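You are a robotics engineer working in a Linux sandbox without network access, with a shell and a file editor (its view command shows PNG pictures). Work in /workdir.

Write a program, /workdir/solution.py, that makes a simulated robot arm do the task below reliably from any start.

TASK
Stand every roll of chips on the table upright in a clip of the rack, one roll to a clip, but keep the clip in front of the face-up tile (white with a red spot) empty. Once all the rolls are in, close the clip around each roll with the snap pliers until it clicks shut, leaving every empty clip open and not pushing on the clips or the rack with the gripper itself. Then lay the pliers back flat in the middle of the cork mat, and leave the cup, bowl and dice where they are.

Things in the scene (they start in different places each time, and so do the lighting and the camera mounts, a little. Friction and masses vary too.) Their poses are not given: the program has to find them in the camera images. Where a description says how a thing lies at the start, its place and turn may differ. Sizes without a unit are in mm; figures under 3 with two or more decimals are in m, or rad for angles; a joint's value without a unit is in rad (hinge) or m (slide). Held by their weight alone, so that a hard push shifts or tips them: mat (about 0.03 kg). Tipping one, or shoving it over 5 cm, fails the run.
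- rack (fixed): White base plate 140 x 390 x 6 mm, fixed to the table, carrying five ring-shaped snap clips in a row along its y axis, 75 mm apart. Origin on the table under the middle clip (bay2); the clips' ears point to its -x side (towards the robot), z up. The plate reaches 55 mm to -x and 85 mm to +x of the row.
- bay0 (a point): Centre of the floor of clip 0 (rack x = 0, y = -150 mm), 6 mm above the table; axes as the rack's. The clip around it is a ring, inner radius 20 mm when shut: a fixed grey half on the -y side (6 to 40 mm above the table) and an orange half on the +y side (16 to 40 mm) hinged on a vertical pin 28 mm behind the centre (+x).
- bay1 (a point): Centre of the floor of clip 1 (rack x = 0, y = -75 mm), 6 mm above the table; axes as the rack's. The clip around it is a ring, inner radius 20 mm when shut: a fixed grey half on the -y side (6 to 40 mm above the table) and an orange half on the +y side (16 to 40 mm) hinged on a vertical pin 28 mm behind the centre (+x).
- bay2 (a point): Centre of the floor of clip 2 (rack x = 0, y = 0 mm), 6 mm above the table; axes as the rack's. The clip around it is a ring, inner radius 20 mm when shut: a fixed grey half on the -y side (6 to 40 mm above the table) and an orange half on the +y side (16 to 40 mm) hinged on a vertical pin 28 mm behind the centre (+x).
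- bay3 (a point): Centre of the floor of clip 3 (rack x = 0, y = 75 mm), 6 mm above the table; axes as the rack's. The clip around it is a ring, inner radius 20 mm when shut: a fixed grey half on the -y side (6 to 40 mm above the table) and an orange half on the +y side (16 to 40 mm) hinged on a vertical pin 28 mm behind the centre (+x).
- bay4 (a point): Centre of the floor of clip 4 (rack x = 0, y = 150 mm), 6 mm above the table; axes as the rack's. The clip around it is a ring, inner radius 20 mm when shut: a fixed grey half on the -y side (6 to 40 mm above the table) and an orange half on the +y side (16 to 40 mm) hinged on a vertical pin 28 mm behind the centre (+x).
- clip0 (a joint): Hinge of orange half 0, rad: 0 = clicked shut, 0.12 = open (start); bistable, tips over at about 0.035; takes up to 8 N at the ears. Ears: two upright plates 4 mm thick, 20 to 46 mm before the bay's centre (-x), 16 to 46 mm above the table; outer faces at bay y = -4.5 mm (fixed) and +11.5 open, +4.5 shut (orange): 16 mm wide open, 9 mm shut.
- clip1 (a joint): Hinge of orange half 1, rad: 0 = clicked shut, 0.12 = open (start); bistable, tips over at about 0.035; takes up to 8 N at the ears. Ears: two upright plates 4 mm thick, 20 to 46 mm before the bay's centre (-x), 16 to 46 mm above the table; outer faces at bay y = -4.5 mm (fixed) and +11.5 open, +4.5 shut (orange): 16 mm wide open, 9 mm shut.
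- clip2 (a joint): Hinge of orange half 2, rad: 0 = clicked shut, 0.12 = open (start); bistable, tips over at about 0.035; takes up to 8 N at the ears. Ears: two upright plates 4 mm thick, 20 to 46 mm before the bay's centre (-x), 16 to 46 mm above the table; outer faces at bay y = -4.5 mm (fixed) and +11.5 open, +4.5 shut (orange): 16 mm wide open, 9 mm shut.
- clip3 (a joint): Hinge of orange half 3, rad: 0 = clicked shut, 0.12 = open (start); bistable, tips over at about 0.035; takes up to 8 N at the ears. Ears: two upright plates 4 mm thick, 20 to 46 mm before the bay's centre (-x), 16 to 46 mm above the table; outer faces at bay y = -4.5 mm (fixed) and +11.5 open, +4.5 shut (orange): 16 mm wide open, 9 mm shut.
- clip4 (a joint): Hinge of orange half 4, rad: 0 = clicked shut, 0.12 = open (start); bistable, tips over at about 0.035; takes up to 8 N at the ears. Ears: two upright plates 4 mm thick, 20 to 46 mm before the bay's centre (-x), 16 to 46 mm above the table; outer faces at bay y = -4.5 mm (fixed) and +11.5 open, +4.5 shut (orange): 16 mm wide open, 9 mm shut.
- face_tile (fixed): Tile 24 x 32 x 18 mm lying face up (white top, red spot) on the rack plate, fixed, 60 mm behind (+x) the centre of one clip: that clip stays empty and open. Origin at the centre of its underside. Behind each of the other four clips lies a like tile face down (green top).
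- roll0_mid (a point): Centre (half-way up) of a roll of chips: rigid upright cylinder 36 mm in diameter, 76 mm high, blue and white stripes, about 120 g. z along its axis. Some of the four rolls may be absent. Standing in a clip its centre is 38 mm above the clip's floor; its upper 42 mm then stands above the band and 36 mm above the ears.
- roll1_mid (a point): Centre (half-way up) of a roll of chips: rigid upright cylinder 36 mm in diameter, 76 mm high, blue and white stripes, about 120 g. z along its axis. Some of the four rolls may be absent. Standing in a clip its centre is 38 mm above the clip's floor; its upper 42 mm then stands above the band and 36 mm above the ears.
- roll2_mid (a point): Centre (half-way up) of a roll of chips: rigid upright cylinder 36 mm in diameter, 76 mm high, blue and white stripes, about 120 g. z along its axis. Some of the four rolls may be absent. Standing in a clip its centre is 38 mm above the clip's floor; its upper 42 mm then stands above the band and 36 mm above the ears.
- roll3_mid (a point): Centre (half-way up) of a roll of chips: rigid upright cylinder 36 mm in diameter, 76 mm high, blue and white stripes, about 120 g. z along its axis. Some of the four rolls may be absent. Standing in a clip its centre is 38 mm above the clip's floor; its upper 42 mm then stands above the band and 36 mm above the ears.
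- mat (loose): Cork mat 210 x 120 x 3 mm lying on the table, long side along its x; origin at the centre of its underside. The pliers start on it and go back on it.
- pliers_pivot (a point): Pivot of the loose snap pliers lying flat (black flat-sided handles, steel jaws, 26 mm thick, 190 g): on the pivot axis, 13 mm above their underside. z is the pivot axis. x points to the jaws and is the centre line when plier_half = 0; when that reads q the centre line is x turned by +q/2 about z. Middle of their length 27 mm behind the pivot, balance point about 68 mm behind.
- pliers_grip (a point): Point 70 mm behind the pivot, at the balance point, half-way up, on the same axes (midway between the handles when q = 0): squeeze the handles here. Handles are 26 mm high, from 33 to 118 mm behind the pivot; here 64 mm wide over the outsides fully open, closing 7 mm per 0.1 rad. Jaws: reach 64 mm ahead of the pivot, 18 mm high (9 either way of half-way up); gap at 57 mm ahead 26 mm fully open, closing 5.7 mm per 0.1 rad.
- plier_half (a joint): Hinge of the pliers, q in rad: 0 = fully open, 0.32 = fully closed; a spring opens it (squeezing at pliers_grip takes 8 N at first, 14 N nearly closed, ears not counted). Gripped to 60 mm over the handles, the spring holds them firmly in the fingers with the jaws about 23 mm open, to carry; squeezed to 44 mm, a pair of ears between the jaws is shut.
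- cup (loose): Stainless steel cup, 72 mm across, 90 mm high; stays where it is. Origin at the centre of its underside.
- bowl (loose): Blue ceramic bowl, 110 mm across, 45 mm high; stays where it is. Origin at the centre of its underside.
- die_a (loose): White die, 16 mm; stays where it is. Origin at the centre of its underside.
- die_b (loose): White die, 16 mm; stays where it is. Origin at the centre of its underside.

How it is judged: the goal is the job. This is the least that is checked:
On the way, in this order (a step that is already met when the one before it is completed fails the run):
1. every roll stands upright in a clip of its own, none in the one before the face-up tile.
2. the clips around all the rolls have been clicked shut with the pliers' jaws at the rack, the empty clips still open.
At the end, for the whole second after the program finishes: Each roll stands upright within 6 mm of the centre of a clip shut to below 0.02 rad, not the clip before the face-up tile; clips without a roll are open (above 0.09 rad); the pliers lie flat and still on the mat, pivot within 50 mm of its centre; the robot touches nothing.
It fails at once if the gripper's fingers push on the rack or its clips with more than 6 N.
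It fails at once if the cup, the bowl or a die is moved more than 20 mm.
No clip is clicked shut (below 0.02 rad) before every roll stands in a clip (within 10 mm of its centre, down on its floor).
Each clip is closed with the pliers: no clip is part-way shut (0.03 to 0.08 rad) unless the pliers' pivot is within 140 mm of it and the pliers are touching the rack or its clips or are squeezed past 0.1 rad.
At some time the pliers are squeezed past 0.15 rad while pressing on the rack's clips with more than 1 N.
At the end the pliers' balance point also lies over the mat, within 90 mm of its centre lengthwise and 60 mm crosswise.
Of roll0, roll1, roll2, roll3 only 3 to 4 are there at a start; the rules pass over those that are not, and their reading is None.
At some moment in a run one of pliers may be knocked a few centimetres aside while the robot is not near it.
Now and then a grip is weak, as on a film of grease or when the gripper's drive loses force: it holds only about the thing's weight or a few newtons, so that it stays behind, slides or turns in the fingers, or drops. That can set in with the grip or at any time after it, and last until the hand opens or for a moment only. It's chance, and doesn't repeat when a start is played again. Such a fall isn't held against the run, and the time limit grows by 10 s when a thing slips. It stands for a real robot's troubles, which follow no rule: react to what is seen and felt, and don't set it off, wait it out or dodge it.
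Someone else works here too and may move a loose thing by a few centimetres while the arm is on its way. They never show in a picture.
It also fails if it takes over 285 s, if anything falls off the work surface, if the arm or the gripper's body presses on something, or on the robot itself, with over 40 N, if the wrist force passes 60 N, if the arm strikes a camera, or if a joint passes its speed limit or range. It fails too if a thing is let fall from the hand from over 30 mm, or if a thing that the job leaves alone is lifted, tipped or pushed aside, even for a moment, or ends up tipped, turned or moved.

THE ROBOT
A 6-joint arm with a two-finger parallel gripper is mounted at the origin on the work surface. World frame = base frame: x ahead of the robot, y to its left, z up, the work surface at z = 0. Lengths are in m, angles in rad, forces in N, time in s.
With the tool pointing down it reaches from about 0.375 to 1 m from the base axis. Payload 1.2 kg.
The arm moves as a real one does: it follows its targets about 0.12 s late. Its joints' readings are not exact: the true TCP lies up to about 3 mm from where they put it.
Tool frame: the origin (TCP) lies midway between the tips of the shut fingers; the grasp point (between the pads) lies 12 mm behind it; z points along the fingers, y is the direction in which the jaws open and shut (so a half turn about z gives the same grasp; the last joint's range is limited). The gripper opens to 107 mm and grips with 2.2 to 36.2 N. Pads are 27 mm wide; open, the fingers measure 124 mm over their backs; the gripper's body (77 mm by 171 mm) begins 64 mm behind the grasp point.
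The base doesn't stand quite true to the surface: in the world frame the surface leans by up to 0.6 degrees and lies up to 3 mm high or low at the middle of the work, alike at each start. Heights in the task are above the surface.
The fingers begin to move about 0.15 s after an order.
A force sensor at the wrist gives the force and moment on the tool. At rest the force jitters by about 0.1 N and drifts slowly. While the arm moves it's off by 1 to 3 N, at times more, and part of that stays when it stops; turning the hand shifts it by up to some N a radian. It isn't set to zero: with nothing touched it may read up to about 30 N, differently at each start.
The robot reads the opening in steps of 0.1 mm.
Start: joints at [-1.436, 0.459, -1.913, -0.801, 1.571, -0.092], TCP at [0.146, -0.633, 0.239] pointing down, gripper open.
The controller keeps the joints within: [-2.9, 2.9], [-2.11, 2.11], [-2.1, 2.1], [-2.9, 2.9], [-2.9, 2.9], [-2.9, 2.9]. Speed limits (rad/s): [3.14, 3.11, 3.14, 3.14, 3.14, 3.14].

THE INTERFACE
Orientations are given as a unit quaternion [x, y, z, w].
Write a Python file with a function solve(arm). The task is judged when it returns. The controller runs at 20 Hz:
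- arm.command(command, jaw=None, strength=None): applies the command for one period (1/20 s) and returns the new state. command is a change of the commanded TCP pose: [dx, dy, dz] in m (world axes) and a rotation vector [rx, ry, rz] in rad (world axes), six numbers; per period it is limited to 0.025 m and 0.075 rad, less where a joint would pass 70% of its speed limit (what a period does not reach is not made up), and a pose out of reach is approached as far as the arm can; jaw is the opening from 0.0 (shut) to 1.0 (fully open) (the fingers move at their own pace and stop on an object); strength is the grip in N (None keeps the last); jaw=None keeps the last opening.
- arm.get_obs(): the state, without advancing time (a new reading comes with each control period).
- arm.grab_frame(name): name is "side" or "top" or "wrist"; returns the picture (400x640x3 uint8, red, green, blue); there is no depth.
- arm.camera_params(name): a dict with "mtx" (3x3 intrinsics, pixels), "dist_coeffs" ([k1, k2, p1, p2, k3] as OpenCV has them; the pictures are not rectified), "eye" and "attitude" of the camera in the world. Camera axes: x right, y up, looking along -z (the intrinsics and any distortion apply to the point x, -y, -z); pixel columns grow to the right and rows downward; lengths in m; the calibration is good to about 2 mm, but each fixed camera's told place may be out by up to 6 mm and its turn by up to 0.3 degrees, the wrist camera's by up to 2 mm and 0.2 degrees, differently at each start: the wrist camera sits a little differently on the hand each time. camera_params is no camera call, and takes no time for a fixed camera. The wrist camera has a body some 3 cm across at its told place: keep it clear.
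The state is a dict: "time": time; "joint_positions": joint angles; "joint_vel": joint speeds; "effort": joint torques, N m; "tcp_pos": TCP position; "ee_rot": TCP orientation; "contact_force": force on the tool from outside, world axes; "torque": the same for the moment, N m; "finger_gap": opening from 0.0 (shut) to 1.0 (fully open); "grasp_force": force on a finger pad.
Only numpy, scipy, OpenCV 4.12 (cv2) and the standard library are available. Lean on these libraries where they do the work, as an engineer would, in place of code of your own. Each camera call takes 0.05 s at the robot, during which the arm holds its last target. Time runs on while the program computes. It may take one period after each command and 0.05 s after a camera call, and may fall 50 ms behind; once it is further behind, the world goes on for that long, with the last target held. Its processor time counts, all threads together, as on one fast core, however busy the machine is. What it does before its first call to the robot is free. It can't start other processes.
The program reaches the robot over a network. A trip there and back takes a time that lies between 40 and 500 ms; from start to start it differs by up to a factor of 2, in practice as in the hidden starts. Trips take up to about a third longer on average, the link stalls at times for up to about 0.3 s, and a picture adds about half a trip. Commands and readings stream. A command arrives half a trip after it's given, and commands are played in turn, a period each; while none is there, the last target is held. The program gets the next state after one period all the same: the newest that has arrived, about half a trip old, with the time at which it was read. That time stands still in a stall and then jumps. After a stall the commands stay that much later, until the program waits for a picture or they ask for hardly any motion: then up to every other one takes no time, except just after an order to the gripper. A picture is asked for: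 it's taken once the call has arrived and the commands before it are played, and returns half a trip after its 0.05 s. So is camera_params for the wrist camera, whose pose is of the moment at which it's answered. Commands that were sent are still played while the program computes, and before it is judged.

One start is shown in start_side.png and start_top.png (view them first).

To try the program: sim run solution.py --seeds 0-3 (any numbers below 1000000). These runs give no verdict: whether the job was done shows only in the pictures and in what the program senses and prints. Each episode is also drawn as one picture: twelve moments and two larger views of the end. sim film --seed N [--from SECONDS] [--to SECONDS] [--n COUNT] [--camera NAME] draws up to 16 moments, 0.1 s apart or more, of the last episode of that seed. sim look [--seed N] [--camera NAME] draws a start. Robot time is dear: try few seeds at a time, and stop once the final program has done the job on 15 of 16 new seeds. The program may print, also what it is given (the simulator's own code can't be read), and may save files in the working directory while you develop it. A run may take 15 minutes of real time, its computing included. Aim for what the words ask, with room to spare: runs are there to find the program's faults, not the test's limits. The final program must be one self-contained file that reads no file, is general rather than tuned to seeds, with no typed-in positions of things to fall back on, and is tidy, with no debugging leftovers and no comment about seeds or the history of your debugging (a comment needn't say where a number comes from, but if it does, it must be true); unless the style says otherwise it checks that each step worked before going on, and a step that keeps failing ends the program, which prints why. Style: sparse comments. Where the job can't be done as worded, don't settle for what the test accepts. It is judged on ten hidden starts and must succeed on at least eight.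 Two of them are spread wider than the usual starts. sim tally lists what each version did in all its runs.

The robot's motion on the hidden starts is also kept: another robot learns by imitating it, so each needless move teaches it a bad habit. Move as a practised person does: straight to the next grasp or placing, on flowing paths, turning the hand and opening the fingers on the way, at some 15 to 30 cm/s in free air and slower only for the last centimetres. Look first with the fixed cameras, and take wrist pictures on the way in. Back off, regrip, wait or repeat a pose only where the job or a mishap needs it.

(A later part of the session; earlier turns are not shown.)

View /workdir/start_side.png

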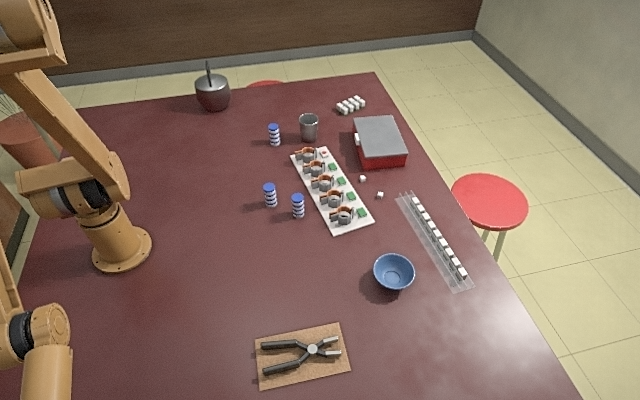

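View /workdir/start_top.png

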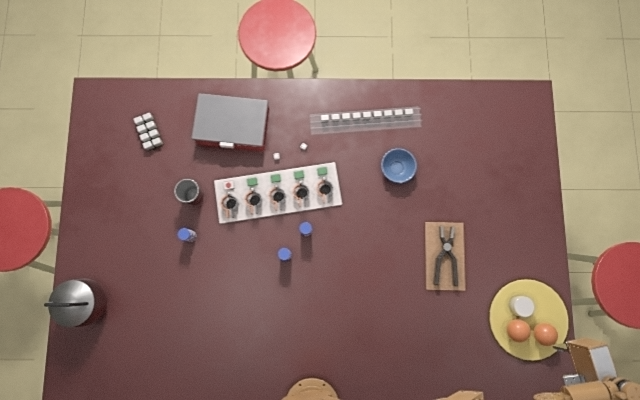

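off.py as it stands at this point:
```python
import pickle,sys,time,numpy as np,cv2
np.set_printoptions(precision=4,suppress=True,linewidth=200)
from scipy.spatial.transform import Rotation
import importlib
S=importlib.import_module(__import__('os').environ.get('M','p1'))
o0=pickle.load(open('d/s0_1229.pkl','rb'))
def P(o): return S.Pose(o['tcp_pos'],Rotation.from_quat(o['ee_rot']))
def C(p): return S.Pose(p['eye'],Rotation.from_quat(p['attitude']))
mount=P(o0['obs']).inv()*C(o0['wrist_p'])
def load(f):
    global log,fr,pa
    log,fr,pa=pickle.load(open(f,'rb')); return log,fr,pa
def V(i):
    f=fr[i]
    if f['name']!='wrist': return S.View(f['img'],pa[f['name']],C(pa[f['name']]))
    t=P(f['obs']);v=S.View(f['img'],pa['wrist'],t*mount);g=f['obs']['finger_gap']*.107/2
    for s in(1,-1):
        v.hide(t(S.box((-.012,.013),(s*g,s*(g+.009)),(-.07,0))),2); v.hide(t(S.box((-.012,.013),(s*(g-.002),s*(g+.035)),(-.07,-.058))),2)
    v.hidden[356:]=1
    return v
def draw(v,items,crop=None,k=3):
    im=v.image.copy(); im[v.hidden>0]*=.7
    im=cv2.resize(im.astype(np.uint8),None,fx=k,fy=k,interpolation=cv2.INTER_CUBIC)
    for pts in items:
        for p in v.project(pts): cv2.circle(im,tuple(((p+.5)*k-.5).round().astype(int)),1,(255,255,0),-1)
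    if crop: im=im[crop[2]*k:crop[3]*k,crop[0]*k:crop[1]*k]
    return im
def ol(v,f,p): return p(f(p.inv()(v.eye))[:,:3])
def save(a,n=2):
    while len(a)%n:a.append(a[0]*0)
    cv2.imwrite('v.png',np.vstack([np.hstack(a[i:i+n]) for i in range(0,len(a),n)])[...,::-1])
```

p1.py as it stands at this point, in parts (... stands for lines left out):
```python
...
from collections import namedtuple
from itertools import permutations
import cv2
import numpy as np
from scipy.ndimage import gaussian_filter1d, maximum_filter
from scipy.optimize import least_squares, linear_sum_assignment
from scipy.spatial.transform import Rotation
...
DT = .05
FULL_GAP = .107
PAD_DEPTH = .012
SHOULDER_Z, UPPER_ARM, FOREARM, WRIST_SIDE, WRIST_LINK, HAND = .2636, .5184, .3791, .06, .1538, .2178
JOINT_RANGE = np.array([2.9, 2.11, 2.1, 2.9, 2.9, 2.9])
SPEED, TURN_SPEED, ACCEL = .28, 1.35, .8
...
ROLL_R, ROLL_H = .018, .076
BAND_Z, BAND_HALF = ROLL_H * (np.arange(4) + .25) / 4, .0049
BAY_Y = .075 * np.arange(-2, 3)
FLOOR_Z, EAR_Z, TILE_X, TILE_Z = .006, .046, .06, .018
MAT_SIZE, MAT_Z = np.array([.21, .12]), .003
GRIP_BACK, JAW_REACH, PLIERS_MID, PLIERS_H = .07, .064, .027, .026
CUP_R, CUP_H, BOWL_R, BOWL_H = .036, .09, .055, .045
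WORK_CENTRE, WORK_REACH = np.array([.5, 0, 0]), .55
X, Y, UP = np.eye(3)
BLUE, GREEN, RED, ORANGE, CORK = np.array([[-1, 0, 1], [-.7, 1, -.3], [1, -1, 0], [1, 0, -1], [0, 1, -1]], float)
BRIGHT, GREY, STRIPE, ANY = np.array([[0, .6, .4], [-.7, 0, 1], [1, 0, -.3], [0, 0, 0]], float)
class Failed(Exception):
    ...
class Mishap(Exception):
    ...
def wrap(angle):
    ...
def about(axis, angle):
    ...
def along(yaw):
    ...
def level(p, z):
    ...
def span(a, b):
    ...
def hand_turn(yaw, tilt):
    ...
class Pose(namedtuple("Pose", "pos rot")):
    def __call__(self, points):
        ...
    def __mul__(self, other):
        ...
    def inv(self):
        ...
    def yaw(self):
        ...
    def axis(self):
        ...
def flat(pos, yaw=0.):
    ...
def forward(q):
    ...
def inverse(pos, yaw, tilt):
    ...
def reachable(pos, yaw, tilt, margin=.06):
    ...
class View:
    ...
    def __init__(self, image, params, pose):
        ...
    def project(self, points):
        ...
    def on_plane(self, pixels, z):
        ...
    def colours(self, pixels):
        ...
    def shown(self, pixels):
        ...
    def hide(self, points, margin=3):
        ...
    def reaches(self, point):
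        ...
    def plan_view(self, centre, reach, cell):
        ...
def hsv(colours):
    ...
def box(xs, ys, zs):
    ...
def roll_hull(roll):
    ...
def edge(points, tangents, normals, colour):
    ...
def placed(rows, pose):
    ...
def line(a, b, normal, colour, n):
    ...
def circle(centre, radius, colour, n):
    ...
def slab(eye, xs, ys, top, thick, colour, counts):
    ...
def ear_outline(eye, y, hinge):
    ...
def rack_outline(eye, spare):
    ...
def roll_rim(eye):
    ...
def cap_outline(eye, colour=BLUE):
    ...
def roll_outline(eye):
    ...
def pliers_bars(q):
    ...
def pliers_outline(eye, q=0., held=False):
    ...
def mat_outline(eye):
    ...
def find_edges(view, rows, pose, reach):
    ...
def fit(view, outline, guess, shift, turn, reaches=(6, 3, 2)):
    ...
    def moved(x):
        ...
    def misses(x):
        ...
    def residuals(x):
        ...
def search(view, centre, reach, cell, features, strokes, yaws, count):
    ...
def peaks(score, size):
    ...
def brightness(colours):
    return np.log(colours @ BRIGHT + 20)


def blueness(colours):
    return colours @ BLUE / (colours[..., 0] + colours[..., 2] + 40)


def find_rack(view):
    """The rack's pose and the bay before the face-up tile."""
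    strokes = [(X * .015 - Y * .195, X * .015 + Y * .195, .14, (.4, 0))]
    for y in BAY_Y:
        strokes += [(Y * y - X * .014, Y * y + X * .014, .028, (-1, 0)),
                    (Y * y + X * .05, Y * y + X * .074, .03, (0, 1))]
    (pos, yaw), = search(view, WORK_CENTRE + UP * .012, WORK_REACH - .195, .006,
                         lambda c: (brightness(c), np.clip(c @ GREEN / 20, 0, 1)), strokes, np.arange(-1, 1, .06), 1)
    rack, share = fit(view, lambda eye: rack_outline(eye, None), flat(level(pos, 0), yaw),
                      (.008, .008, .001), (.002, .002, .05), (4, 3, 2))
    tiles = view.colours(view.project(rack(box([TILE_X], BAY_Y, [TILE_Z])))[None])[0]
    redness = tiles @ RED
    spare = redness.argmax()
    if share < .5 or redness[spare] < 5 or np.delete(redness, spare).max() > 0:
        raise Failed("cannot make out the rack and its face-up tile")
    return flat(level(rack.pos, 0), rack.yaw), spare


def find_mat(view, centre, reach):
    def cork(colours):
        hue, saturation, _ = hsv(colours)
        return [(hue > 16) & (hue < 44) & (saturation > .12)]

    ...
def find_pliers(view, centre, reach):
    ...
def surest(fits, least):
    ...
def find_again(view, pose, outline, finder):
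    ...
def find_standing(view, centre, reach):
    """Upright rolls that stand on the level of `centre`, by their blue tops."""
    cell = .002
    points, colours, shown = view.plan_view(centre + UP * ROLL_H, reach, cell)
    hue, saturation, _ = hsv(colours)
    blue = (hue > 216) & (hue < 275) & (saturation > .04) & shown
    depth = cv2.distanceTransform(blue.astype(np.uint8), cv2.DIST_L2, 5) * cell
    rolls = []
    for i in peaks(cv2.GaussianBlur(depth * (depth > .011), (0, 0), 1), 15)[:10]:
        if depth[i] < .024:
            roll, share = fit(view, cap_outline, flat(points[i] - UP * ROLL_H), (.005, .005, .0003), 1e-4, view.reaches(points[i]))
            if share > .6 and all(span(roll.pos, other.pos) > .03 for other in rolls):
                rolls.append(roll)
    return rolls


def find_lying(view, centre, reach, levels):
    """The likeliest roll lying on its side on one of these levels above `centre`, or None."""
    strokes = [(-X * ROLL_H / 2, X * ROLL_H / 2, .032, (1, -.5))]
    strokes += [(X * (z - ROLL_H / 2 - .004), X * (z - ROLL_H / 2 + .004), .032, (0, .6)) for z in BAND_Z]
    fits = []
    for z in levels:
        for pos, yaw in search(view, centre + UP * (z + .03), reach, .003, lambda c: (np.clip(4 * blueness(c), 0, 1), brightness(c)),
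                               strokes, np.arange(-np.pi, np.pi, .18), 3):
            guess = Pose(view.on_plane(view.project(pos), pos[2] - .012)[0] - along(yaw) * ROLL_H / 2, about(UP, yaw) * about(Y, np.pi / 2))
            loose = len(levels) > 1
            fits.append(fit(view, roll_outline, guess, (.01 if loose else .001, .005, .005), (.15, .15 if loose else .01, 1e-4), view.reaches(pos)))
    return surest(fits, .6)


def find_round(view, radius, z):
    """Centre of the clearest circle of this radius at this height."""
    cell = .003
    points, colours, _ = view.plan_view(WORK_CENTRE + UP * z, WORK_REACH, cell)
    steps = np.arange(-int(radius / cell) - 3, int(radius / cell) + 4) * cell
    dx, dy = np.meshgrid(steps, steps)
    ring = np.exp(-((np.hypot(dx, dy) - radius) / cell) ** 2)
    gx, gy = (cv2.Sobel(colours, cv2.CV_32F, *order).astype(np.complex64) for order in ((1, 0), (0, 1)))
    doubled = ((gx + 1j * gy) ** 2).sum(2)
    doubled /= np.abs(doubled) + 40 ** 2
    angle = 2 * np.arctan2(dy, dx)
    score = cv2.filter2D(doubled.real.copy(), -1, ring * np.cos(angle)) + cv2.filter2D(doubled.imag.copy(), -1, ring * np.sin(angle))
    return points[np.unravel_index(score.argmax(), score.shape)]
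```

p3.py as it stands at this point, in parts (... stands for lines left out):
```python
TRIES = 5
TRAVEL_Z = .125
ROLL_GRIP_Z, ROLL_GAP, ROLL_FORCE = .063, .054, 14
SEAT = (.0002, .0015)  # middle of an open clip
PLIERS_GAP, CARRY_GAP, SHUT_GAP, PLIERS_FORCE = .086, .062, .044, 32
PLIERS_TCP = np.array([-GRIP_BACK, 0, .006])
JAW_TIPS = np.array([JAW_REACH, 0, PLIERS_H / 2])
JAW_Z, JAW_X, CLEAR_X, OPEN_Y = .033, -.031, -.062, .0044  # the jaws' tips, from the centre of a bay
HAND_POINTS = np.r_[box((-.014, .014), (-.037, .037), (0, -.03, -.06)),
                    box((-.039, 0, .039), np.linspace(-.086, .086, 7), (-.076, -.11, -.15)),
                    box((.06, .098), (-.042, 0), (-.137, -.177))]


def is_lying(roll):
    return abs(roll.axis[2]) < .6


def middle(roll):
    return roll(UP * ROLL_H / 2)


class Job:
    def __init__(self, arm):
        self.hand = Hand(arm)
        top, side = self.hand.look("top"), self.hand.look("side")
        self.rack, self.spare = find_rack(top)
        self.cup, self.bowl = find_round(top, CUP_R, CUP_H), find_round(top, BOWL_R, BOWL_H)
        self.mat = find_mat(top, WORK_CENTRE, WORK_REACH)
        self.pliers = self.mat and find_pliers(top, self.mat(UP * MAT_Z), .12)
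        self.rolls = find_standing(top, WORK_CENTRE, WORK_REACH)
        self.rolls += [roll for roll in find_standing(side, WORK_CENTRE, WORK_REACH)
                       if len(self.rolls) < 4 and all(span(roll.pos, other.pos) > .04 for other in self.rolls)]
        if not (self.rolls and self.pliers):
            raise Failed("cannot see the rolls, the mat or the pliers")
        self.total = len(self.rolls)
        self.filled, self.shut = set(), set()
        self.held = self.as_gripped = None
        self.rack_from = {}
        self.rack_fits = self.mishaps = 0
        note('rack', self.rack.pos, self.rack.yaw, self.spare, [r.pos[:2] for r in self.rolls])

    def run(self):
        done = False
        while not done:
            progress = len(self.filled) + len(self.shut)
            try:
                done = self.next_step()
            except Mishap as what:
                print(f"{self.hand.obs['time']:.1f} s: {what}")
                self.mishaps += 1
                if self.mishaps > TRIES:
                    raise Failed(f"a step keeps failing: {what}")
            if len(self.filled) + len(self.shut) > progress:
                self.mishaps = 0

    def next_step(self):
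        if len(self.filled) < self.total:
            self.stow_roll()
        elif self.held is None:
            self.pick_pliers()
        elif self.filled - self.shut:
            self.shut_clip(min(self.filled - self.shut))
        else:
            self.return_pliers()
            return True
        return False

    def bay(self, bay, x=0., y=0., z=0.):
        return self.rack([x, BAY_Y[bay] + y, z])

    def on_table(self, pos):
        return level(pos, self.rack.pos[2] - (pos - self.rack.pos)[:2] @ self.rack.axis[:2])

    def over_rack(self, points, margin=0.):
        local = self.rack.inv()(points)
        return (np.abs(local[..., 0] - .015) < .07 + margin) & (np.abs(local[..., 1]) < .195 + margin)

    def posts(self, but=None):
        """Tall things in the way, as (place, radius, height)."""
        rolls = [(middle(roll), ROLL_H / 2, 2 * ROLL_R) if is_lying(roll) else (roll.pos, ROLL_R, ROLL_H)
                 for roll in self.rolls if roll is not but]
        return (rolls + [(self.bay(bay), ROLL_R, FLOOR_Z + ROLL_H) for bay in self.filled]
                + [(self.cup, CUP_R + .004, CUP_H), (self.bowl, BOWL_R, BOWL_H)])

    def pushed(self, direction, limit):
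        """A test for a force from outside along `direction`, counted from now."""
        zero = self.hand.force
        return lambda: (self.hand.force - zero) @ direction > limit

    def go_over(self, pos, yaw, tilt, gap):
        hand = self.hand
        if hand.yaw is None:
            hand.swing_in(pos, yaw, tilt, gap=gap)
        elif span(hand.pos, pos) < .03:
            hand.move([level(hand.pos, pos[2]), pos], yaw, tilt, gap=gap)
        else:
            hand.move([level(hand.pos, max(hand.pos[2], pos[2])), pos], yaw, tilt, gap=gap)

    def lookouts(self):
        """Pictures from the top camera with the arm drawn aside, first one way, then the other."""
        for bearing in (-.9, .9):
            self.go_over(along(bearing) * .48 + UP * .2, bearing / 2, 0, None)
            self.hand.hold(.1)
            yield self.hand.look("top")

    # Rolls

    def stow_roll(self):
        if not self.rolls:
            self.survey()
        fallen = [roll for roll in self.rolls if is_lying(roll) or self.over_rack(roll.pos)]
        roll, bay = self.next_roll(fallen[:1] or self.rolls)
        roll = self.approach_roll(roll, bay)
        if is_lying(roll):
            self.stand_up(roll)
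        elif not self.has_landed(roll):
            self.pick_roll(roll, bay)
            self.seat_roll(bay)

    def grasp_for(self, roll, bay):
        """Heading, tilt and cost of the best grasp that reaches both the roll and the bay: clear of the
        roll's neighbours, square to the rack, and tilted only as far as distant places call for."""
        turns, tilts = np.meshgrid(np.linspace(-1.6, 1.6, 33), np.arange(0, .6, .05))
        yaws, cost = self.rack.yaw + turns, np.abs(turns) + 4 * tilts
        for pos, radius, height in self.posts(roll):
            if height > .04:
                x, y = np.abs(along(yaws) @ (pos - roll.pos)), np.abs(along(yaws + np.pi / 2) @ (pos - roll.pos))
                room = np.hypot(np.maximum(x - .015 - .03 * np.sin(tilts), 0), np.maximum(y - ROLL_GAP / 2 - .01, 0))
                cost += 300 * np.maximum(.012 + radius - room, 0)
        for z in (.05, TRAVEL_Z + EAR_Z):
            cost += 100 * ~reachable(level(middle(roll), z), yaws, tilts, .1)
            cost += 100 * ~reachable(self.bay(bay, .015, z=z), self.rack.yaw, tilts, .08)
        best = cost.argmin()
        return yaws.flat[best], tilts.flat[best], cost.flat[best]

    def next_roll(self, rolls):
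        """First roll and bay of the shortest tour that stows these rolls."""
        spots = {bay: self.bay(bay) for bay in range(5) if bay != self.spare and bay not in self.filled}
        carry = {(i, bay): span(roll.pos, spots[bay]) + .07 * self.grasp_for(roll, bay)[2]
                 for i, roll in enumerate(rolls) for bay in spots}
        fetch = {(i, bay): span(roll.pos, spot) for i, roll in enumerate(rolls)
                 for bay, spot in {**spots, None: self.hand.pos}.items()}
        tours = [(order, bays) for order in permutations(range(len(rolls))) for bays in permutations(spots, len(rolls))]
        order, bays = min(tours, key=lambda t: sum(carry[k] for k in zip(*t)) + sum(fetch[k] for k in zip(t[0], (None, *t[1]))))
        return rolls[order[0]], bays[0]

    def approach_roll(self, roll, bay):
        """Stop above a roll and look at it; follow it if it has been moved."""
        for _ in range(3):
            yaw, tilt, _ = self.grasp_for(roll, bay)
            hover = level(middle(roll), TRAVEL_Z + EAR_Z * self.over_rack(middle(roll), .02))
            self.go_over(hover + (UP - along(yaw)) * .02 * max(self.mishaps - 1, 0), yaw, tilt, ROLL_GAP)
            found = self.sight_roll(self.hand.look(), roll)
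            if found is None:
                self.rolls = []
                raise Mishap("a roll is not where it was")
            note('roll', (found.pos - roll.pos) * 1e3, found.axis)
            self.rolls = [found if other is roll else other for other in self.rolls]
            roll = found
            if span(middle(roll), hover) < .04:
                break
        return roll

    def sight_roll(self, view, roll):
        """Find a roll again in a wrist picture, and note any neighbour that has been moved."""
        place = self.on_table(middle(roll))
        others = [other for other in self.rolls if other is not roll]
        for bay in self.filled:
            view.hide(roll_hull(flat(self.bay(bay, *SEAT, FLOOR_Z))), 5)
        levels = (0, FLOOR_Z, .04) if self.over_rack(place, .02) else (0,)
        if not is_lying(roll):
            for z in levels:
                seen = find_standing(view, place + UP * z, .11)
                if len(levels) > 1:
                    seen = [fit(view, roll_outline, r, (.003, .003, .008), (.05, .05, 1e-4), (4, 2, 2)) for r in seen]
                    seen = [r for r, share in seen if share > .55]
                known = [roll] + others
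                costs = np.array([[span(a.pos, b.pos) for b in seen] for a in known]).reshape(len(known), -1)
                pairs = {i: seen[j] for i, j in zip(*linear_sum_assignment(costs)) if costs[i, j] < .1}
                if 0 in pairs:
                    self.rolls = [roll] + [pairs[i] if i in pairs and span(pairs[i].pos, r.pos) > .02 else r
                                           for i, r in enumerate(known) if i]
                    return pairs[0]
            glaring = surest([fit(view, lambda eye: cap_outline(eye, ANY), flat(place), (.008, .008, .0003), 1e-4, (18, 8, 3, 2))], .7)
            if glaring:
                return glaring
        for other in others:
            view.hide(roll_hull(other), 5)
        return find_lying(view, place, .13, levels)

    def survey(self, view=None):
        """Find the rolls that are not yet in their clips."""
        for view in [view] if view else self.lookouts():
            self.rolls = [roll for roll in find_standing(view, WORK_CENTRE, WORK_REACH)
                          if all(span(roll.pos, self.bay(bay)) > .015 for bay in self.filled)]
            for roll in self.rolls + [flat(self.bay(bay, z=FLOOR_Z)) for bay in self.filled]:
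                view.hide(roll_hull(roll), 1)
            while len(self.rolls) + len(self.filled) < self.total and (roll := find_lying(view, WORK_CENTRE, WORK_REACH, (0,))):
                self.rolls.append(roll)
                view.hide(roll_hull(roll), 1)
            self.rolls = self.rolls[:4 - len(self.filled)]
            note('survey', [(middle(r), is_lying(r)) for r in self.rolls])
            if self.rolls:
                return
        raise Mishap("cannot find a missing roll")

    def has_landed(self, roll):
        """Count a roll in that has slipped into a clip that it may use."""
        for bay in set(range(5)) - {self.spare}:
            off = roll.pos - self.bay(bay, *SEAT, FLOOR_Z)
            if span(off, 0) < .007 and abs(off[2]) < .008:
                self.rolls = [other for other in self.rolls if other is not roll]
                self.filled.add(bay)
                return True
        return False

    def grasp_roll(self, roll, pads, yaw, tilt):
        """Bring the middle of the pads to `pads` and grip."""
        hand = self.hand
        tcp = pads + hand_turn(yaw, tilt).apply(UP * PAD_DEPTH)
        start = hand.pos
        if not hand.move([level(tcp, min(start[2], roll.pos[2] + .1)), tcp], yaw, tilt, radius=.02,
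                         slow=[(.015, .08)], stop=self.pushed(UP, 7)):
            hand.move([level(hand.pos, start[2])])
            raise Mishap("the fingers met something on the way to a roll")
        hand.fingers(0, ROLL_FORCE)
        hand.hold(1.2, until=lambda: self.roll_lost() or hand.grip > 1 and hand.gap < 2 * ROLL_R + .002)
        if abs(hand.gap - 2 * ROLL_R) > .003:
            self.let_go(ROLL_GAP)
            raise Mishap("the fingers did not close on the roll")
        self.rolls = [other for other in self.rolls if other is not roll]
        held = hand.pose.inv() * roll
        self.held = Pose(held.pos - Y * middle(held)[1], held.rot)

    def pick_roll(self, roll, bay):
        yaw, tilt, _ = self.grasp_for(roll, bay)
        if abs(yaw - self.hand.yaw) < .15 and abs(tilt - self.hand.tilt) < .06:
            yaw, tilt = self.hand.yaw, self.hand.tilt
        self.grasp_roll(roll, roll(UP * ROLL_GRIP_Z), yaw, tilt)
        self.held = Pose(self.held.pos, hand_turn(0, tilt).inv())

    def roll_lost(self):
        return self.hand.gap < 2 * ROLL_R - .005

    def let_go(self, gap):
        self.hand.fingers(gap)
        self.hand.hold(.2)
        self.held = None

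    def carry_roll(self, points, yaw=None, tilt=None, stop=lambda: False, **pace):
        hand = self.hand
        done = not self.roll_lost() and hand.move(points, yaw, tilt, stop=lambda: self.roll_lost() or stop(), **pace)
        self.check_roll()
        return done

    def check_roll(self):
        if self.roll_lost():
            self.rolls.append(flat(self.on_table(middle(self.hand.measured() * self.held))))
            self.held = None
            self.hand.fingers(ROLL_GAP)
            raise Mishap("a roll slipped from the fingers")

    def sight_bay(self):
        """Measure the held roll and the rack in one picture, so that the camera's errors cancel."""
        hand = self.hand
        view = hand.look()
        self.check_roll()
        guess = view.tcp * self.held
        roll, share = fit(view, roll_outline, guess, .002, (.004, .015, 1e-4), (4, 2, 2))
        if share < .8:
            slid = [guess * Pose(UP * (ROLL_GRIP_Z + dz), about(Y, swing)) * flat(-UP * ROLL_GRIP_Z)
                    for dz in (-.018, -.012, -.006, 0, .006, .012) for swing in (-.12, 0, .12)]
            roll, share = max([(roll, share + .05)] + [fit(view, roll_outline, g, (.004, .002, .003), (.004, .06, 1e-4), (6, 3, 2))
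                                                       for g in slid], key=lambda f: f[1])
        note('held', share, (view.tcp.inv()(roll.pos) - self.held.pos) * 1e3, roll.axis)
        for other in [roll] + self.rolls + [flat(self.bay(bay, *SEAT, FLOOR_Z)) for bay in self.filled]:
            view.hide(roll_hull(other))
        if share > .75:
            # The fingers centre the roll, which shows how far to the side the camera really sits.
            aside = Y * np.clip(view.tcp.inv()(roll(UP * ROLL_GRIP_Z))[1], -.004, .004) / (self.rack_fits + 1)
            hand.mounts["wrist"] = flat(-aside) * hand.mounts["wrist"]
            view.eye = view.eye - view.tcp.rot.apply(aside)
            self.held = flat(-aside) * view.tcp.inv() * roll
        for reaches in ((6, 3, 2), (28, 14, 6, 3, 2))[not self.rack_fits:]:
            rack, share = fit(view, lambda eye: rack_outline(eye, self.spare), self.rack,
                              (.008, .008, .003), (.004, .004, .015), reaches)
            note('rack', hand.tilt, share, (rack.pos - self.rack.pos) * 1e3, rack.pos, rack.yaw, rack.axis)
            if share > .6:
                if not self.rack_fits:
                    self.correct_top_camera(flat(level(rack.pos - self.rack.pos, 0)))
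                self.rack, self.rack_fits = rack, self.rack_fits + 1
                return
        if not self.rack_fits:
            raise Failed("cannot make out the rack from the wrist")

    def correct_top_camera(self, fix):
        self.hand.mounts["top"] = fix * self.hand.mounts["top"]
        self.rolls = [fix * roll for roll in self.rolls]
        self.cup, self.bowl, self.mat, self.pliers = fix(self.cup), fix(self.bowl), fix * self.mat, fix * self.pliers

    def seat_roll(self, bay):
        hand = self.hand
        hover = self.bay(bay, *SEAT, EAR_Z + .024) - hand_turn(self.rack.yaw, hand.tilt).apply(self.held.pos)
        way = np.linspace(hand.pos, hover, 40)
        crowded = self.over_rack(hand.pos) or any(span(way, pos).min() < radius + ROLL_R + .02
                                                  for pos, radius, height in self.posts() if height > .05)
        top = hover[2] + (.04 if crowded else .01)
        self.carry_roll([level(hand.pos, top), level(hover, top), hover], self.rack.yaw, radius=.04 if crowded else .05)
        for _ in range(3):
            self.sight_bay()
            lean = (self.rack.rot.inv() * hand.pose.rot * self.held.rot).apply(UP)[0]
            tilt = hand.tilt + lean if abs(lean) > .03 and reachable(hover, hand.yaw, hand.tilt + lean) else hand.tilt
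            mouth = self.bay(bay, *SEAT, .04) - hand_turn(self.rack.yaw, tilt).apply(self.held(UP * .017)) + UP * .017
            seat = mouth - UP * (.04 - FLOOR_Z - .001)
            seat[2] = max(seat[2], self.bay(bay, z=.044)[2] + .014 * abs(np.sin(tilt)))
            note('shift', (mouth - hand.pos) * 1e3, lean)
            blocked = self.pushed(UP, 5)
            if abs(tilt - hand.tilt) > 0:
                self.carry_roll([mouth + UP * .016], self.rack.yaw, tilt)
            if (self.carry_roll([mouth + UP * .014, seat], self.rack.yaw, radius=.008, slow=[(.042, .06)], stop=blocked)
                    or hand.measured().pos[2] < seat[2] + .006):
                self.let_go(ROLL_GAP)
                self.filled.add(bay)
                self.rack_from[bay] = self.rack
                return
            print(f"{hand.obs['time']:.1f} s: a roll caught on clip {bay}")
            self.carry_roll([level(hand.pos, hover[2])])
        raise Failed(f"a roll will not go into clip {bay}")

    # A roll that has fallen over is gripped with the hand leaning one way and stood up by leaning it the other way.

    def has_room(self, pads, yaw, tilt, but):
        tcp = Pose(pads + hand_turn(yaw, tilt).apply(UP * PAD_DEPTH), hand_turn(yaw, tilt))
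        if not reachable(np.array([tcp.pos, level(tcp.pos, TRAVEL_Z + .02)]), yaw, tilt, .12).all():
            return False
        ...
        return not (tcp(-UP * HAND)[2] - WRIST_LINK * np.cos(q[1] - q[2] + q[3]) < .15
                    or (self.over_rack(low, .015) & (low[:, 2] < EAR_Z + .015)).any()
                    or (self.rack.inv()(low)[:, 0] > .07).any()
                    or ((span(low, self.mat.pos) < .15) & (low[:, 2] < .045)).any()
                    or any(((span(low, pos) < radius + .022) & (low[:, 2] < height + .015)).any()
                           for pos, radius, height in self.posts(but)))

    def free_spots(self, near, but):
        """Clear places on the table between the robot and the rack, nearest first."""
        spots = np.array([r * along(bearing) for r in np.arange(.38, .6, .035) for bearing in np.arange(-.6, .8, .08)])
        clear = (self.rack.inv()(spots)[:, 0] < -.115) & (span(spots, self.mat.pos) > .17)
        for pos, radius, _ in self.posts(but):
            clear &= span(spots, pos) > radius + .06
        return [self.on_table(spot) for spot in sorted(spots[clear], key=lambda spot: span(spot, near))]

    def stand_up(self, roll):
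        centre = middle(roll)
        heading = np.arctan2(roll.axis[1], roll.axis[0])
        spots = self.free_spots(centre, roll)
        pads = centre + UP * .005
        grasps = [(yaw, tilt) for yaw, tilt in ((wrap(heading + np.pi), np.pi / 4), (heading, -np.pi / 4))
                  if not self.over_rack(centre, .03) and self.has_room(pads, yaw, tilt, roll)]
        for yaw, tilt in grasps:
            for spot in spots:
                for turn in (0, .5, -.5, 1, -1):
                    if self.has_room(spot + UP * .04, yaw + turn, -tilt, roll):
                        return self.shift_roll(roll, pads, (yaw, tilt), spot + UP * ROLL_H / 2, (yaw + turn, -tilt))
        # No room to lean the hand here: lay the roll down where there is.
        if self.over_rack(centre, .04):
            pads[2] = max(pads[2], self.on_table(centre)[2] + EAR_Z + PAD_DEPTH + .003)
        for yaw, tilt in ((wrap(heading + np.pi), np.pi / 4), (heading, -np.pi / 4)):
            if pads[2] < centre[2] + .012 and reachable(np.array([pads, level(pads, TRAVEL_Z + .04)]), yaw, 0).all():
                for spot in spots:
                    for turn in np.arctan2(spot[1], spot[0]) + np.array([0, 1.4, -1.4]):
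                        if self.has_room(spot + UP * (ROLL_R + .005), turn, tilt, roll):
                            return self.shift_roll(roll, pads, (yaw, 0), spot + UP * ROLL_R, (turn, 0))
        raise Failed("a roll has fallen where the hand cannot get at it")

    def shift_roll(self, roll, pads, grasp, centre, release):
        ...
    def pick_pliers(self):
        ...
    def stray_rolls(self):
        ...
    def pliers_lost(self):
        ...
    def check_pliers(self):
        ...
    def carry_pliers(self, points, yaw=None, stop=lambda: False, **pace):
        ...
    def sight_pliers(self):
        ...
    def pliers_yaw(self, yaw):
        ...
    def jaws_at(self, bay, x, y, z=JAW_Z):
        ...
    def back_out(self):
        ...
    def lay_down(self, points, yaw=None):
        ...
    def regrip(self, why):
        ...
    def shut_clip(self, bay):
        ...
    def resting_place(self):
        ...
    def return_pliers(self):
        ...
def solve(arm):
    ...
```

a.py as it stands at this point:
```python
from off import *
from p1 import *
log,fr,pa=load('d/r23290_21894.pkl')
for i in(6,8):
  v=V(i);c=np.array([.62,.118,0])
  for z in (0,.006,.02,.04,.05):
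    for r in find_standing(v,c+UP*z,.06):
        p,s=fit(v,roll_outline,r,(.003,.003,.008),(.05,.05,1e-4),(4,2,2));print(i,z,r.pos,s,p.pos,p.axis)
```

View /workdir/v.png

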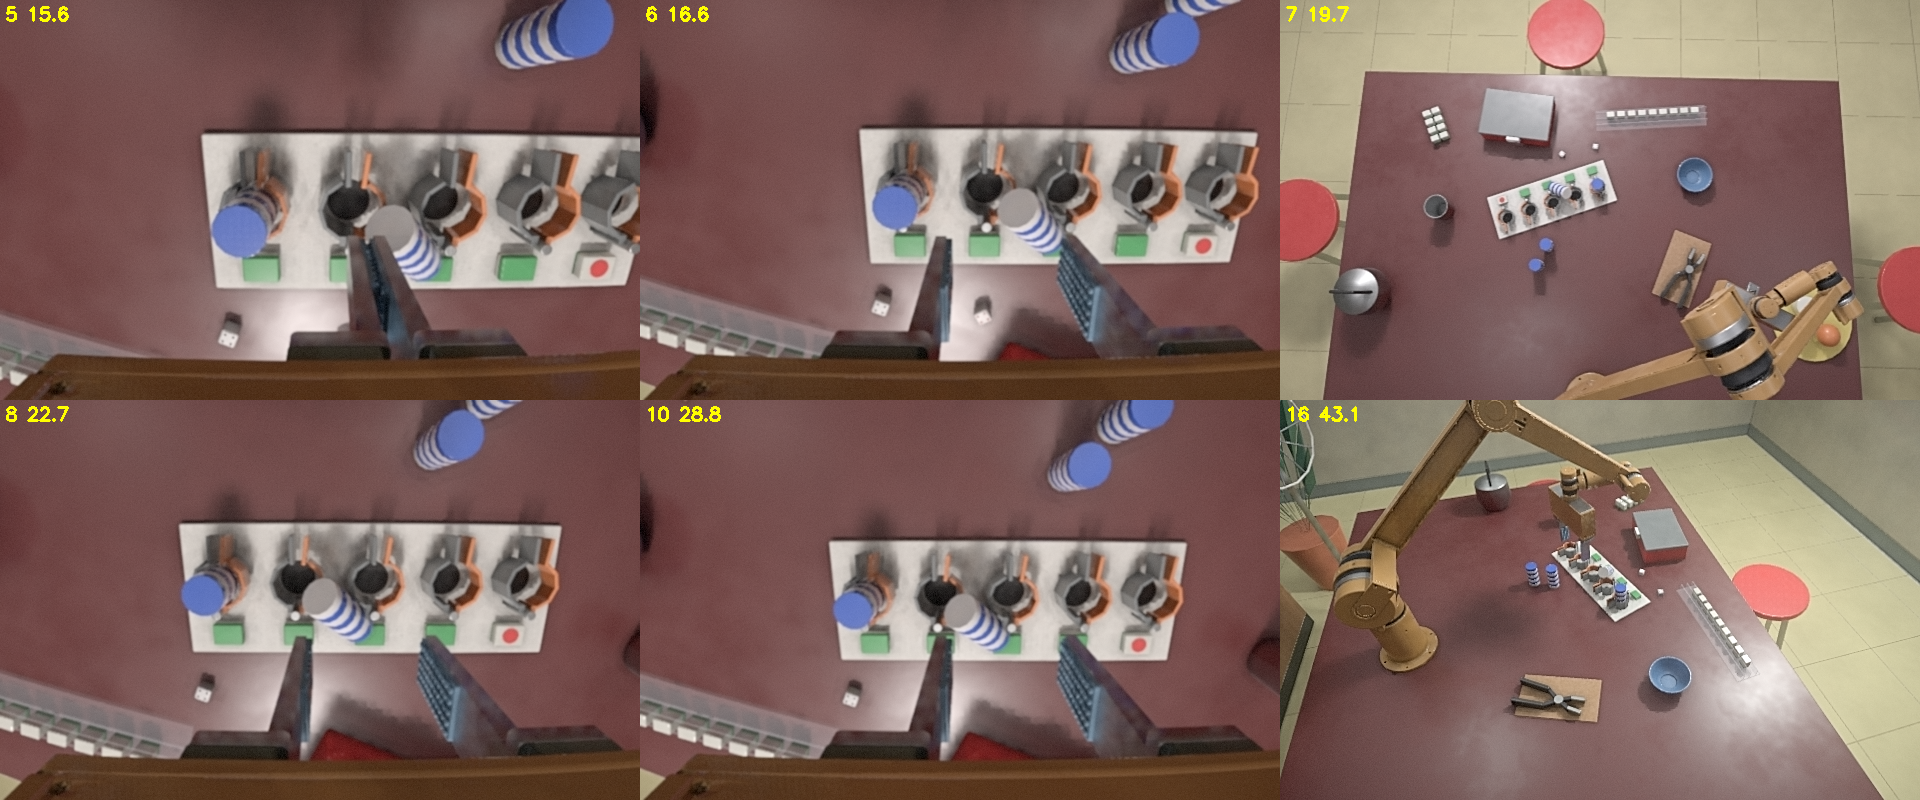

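```bash
cd /workdir; python3 - <<'E'
def rep(s,a,b):
    assert a in s,a
    return s.replace(a,b)
s=open('p1.py').read()
a=s.index('def find_lying');b=s.index('def find_round')
s=s[:a]+'''def blue_patches(view, centre, reach):
    """Middles of the patches of roll blue within reach of `centre`, largest first."""
    cell = .003
    points, colours, shown = view.plan_view(centre, reach, cell)
    blue = (roll_blue(colours, .25) & shown).astype(np.uint8)
    _, _, stats, middles = cv2.connectedComponentsWithStats(cv2.morphologyEx(blue, cv2.MORPH_CLOSE, np.ones((7, 7))))
    areas = stats[1:, cv2.CC_STAT_AREA] * cell ** 2
    return [points[round(middles[i + 1, 1]), round(middles[i + 1, 0])] for i in np.argsort(-areas) if areas[i] > .0005]


def find_fallen(view, patch, floor, highest):
    """A roll in any pose at a blue patch, or None: random poses scored by their stripes, then refined."""
    blue = roll_blue(view.image, .2)
    white = (hsv(view.image)[1] < .22) & ~blue
    stripes = cv2.GaussianBlur(blue - .5 * white, (0, 0), 1).astype(np.float32) * (view.hidden == 0)
    heights, around = (a.ravel()[:, None] for a in np.meshgrid((np.arange(8) - 3.5) * ROLL_H / 8, np.linspace(-1.1, 1.1, 5)))
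    signs = np.tile([-1, 1], 20)

    def unit(vectors):
        return vectors / np.linalg.norm(vectors, axis=-1, keepdims=True)

    def score(centres, axes):
        sight = unit(view.eye - centres)
        side = unit(np.cross(axes, sight))
        front, endwise = np.cross(side, axes)[:, None], (axes * sight).sum(1)
        centres, axes, side = centres[:, None], axes[:, None], side[:, None]
        wall = centres + heights * axes + ROLL_R * (np.cos(around) * front + np.sin(around) * side)
        end = centres + np.sign(endwise)[:, None, None] * axes * ROLL_H / 2 + .012 * np.hstack([side, -side, front, -front])
        beside = centres + heights[1:16:2] * axes + .023 * np.sign(np.arange(8) - 3.5)[:, None] * side
        wall, end, beside = (cv2.remap(stripes, view.project(p).astype(np.float32), None, cv2.INTER_LINEAR) for p in (wall, end, beside))
        return ((wall * signs).mean(1) * np.sqrt(1 - endwise ** 2) + .3 * end.mean(1) * endwise
                - .5 * np.maximum(beside, 0).mean(1))

    rng = np.random.default_rng(0)
    centres = view.on_plane(view.project(patch), 0) + rng.normal(0, .009, (12000, 3)) * [1, 1, 0]
    axes, z = unit(rng.normal(size=centres.shape)), floor + rng.uniform(ROLL_R, highest, len(centres))
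    centres += (view.eye - centres) * (z / view.eye[2])[:, None]
    for spread in (.004, .003, .002, .001):
        best = np.repeat(np.argsort(-score(centres, axes))[:60], 50)
        centres = centres[best] + rng.normal(0, spread, (len(best), 3))
        axes = unit(axes[best] + rng.normal(0, 40 * spread, centres.shape))
    guesses = [Pose(centres[i] - axes[i] * ROLL_H / 2, Rotation.align_vectors([axes[i]], [UP])[0])
               for i in np.argsort(-score(centres, axes))[:40:8]]
    return surest([fit(view, roll_outline, guess, .01, (.15, .15, 1e-4), (4, 3, 2, 2)) for guess in guesses], .65)


'''+s[b:]
s=rep(s,'''    hue, saturation, _ = hsv(colours)
    blue = (hue > 216) & (hue < 275) & (saturation > .04) & shown
    depth = cv2.distanceTransform(blue.astype(np.uint8),''','''    depth = cv2.distanceTransform((roll_blue(colours, .04) & shown).astype(np.uint8),''')
s=rep(s,'''def find_rack''','''def roll_blue(colours, least_saturation):
    hue, saturation, _ = hsv(colours)
    return (hue > 216) & (hue < 275) & (saturation > least_saturation)


def find_rack''')
open('p1.py','w').write(s)

s=open('p3.py').read()
s=rep(s,'''def is_lying(roll):
    return abs(roll.axis[2]) < .6''','''def is_fallen(roll):
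    return roll.axis[2] < .99''')
s=s.replace('is_lying','is_fallen')
a=s.index('HAND_POINTS =');b=s.index('def is_fallen')
s=s[:a]+'''FINGER_POINTS = box((-.014, 0, .014), (-.039, -.03, -.02, .02, .03, .039), (0, -.015, -.035, -.06))
BODY_POINTS = np.r_[box((-.039, 0, .039), np.linspace(-.086, .086, 7), (-.076, -.11, -.15)),
                    box((.06, .098), (-.042, 0), (-.137, -.177))]


'''+s[b:]
s=rep(s,"(middle(roll), ROLL_H / 2, 2 * ROLL_R) if is_fallen(roll)","(middle(roll), ROLL_H / 2, middle(roll)[2] + ROLL_R) if is_fallen(roll)")
a=s.index('    def sight_roll');b=s.index('    def has_landed')
s=s[:a]+'''    def sight_roll(self, view, roll):
        """Find a roll again in a wrist picture, and note any neighbour that has been moved."""
        place = self.on_table(middle(roll))
        known = [roll] + [other for other in self.rolls if other is not roll]
        for bay in self.filled:
            view.hide(roll_hull(flat(self.bay(bay, *SEAT, FLOOR_Z))), 5)
        for z in (0, .04) if self.over_rack(place, .03) else (0,):
            seen = []
            for other in find_standing(view, place + UP * z, .11):
                if self.over_rack(other.pos):
                    other = surest([fit(view, roll_outline, other, (.003, .003, .008), (.05, .05, 1e-4), (4, 2, 2))], .55)
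                seen += [other] if other else []
            costs = np.array([[min(span(a.pos, b.pos), .09) ** .5 for b in seen] for a in known])
            pairs = {i: seen[j] for i, j in zip(*linear_sum_assignment(costs)) if span(known[i].pos, seen[j].pos) < .09}
            if 0 in pairs:
                self.rolls = [pairs[i] if i and i in pairs and span(pairs[i].pos, r.pos) > .02 else r for i, r in enumerate(known)]
                return pairs[0]
        for other in known[1:]:
            view.hide(roll_hull(other), 5)
        if not self.over_rack(place, .03) and not is_fallen(roll):
            glaring = fit(view, lambda eye: cap_outline(eye, ANY), flat(place), (.008, .008, .0003), 1e-4, (18, 8, 3, 2))
            if glaring[1] > .75:
                return glaring[0]
        for patch in blue_patches(view, place + UP * .035, .13)[:2]:
            found = find_fallen(view, patch, place[2], .085 if self.over_rack(patch, .04) else .04)
            if found:
                return found
        return None

    def survey(self):
        """Find the rolls that are not yet in their clips."""
        for view in self.lookouts():
            self.rolls = [roll for roll in find_standing(view, WORK_CENTRE, WORK_REACH)
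                          if all(span(roll.pos, self.bay(bay)) > .015 for bay in self.filled)]
            for roll in self.rolls + [flat(self.bay(bay, z=FLOOR_Z)) for bay in self.filled]:
                view.hide(roll_hull(roll), 1)
            fallen = [Pose(self.on_table(patch) + UP * ROLL_R - X * ROLL_H / 2, about(Y, np.pi / 2))
                      for patch in blue_patches(view, WORK_CENTRE + UP * .03, WORK_REACH) if span(patch, self.bowl) > .02]
            self.rolls = (self.rolls + fallen)[:self.total - len(self.filled)]
            note('survey', [(middle(r), is_fallen(r)) for r in self.rolls])
            if self.rolls:
                return
        raise Mishap("cannot find a missing roll")

'''+s[b:]
a=s.index('    # A roll that has fallen over');b=s.index('    def free_spots')
s=s[:a]+'''    # A fallen roll is gripped with the hand leaning one way and stood up by leaning it the other way.

    def has_room(self, pads, yaw, tilt, but):
        """Can the hand come down from above to this pose of its pads?"""
        tcp = tcp_for(pads, yaw, tilt)
        if not reachable(np.array([tcp.pos, level(tcp.pos, TRAVEL_Z + .03)]), yaw, tilt, .12).all():
            return False
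        q = inverse(tcp.pos, yaw, tilt)
        if tcp(-UP * HAND)[2] - WRIST_LINK * np.cos(q[1] - q[2] + q[3]) < .15:
            return False
        clips = [(self.bay(bay, x, y), radius, EAR_Z) for bay in range(5) for x, y, radius in
                 ((0, .002, .027), (.028, 0, .006), (-.028, .004, .012), (-.04, .004, .012), (TILE_X, 0, .02))]
        places, radii, heights = map(np.array, zip(*self.posts(but), *clips))
        heights[-len(clips) + 4::5] = .024
        floor = self.on_table(pads)[2]
        for points, margin in ((tcp(FINGER_POINTS), .003), (tcp(BODY_POINTS), .018)):
            below = np.max([(heights * (span(points[:, None], places) < radii + margin + .002)).max(1),
                            FLOOR_Z * self.over_rack(points, margin),
                            .03 * (span(points, self.pliers(-X * PLIERS_MID)) < .095 + margin),
                            .1 * (self.rack.inv()(points)[:, 0] > .1) * (margin > .01) * abs(tilt)], 0)
            if (points[:, 2] < floor + below + margin).any():
                return False
        return True

'''+s[b:]
a=s.index('    def stand_up');b=s.index('    # Pliers')
s=s[:a]+'''    def grasps(self, roll, goal):
        """Ways to grip a fallen roll and raise its axis to `goal`, as (pads, yaw, tilt, tilt at the end)."""
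        heading, rise = np.arctan2(roll.axis[1], roll.axis[0]), np.arcsin(roll.axis[2])
        ways = [(abs(tilt) + abs(tilt + swing) + abs(2 * tilt + swing) + .2 * abs(yaw), yaw, tilt, tilt + swing)
                for yaw, swing in ((wrap(heading + np.pi), rise - goal), (heading, goal - rise))
                for tilt in (-swing / 2, *np.arange(-.9, 1, .3)) if max(abs(tilt), abs(tilt + swing)) < .95]
        for _, yaw, tilt, end in sorted(ways):
            pads = (middle(roll) + roll.axis * offset + UP * lift
                    for lift in (.002, .006, .01) for offset in (0, .012, -.012, .024, -.024))
            pads = next((p for p in pads if self.has_room(p, yaw, tilt, roll)), None)
            if pads is not None:
                yield pads, yaw, tilt, end

    def stand_up(self, roll):
        """Stand a fallen roll on the table or, failing that, lay it where there is room to do so."""
        spots = self.free_spots(middle(roll), roll)[:25]
        for goal, height in ((np.pi / 2, ROLL_H / 2), (0, ROLL_R)):
            for pads, yaw, tilt, end in self.grasps(roll, goal):
                grip = hand_turn(yaw, tilt).inv().apply(pads - middle(roll))
                lean = np.pi / 4 * np.sign(-roll.axis @ along(yaw))
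                for centre in np.array(spots).reshape(-1, 3) + UP * height:
                    for turn in sorted(np.arange(-1.8, 1.9, .45), key=lambda turn: abs(turn - yaw)):
                        if (self.has_room(centre + hand_turn(turn, end).apply(grip), turn, end, roll)
                                and (goal or self.has_room(centre + UP * .006, turn, lean, roll))):
                            return self.shift_roll(roll, pads, (yaw, tilt), centre, (turn, end))
        raise Failed("a roll has fallen where the hand cannot get at it")

    def shift_roll(self, roll, pads, grasp, centre, release):
        hand = self.hand
        note('shift_roll', pads, grasp, centre, release)
        self.go_over(level(tcp_for(pads, *grasp).pos, max(TRAVEL_Z, pads[2] + .07)), *grasp, ROLL_GAP + .004)
        self.grasp_roll(roll, pads, *grasp)
        end = centre + UP * .001 - hand_turn(*release).apply(middle(self.held))
        high = TRAVEL_Z + .025
        self.carry_roll([level(hand.pos, high)])
        self.carry_roll([level(end, TRAVEL_Z + .02)], *release)
        self.carry_roll([end], slow=[(.02, .04)], stop=self.pushed(UP, 8))
        roll = hand.pose * self.held
        self.rolls.append(roll if is_fallen(roll) else flat(self.on_table(centre)))
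        self.let_go(ROLL_GAP + .004)
        self.shifts += 1
        if self.shifts > 2 * TRIES:
            raise Failed("a fallen roll will not stay upright")

'''+s[b:]
s=rep(s,"self.rack_fits = self.mishaps = 0","self.rack_fits = self.mishaps = self.shifts = 0")
s=rep(s,'''def middle(roll):''','''def tcp_for(pads, yaw, tilt):
    return Pose(pads, hand_turn(yaw, tilt)) * flat(UP * PAD_DEPTH)


def middle(roll):''')
s=rep(s,"tcp = pads + hand_turn(yaw, tilt).apply(UP * PAD_DEPTH)\n        start = hand.pos\n        if not hand.move([level(tcp, min(start[2], roll.pos[2] + .1)), tcp]","tcp, start = tcp_for(pads, yaw, tilt).pos, hand.pos\n        if not hand.move([level(tcp, min(start[2], tcp[2] + .048)), tcp]")
s=rep(s,'''        elif span(hand.pos, pos) < .03:
            hand.move([level(hand.pos, pos[2]), pos], yaw, tilt, gap=gap)
        else:
''','''        else:
            if hand.pos[2] < .1 and (span(hand.pos, pos) < .06 or abs(hand.tilt) > .5):
                hand.move([level(hand.pos, .11)])
''')
open('p3.py','w').write(s)
E
cat > a.py <<'E'
from off import *
from p1 import *
log,fr,pa=load('d/r23290_21894.pkl');ims=[]
for i in(6,8,10,12):
  v=V(i);c=np.array([.62,.118,0.035]);t=time.process_time();ps=blue_patches(v,c,.06);r=find_fallen(v,ps[0],0,.085);print(ps,r and (r(UP*.038),r.axis),time.process_time()-t)
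  if r: ims.append(draw(v,[ol(v,roll_outline,r)],(280,450,160,290),3))
save(ims,2)
print(blue_patches(V(7),WORK_CENTRE+UP*.03,WORK_REACH))
E
python3 a.py
```

View /workdir/v.png

```text
Traceback (most recent call last):
  File "/workdir/a.py", line 5, in <module>
    v=V(i);c=np.array([.62,.118,0.035]);t=time.process_time();ps=blue_patches(v,c,.06);r=find_fallen(v,ps[0],0,.085);print(ps,r and (r(UP*.038),r.axis),time.process_time()-t)
                                                                                                       ~~^^^
IndexError: list index out of range
```

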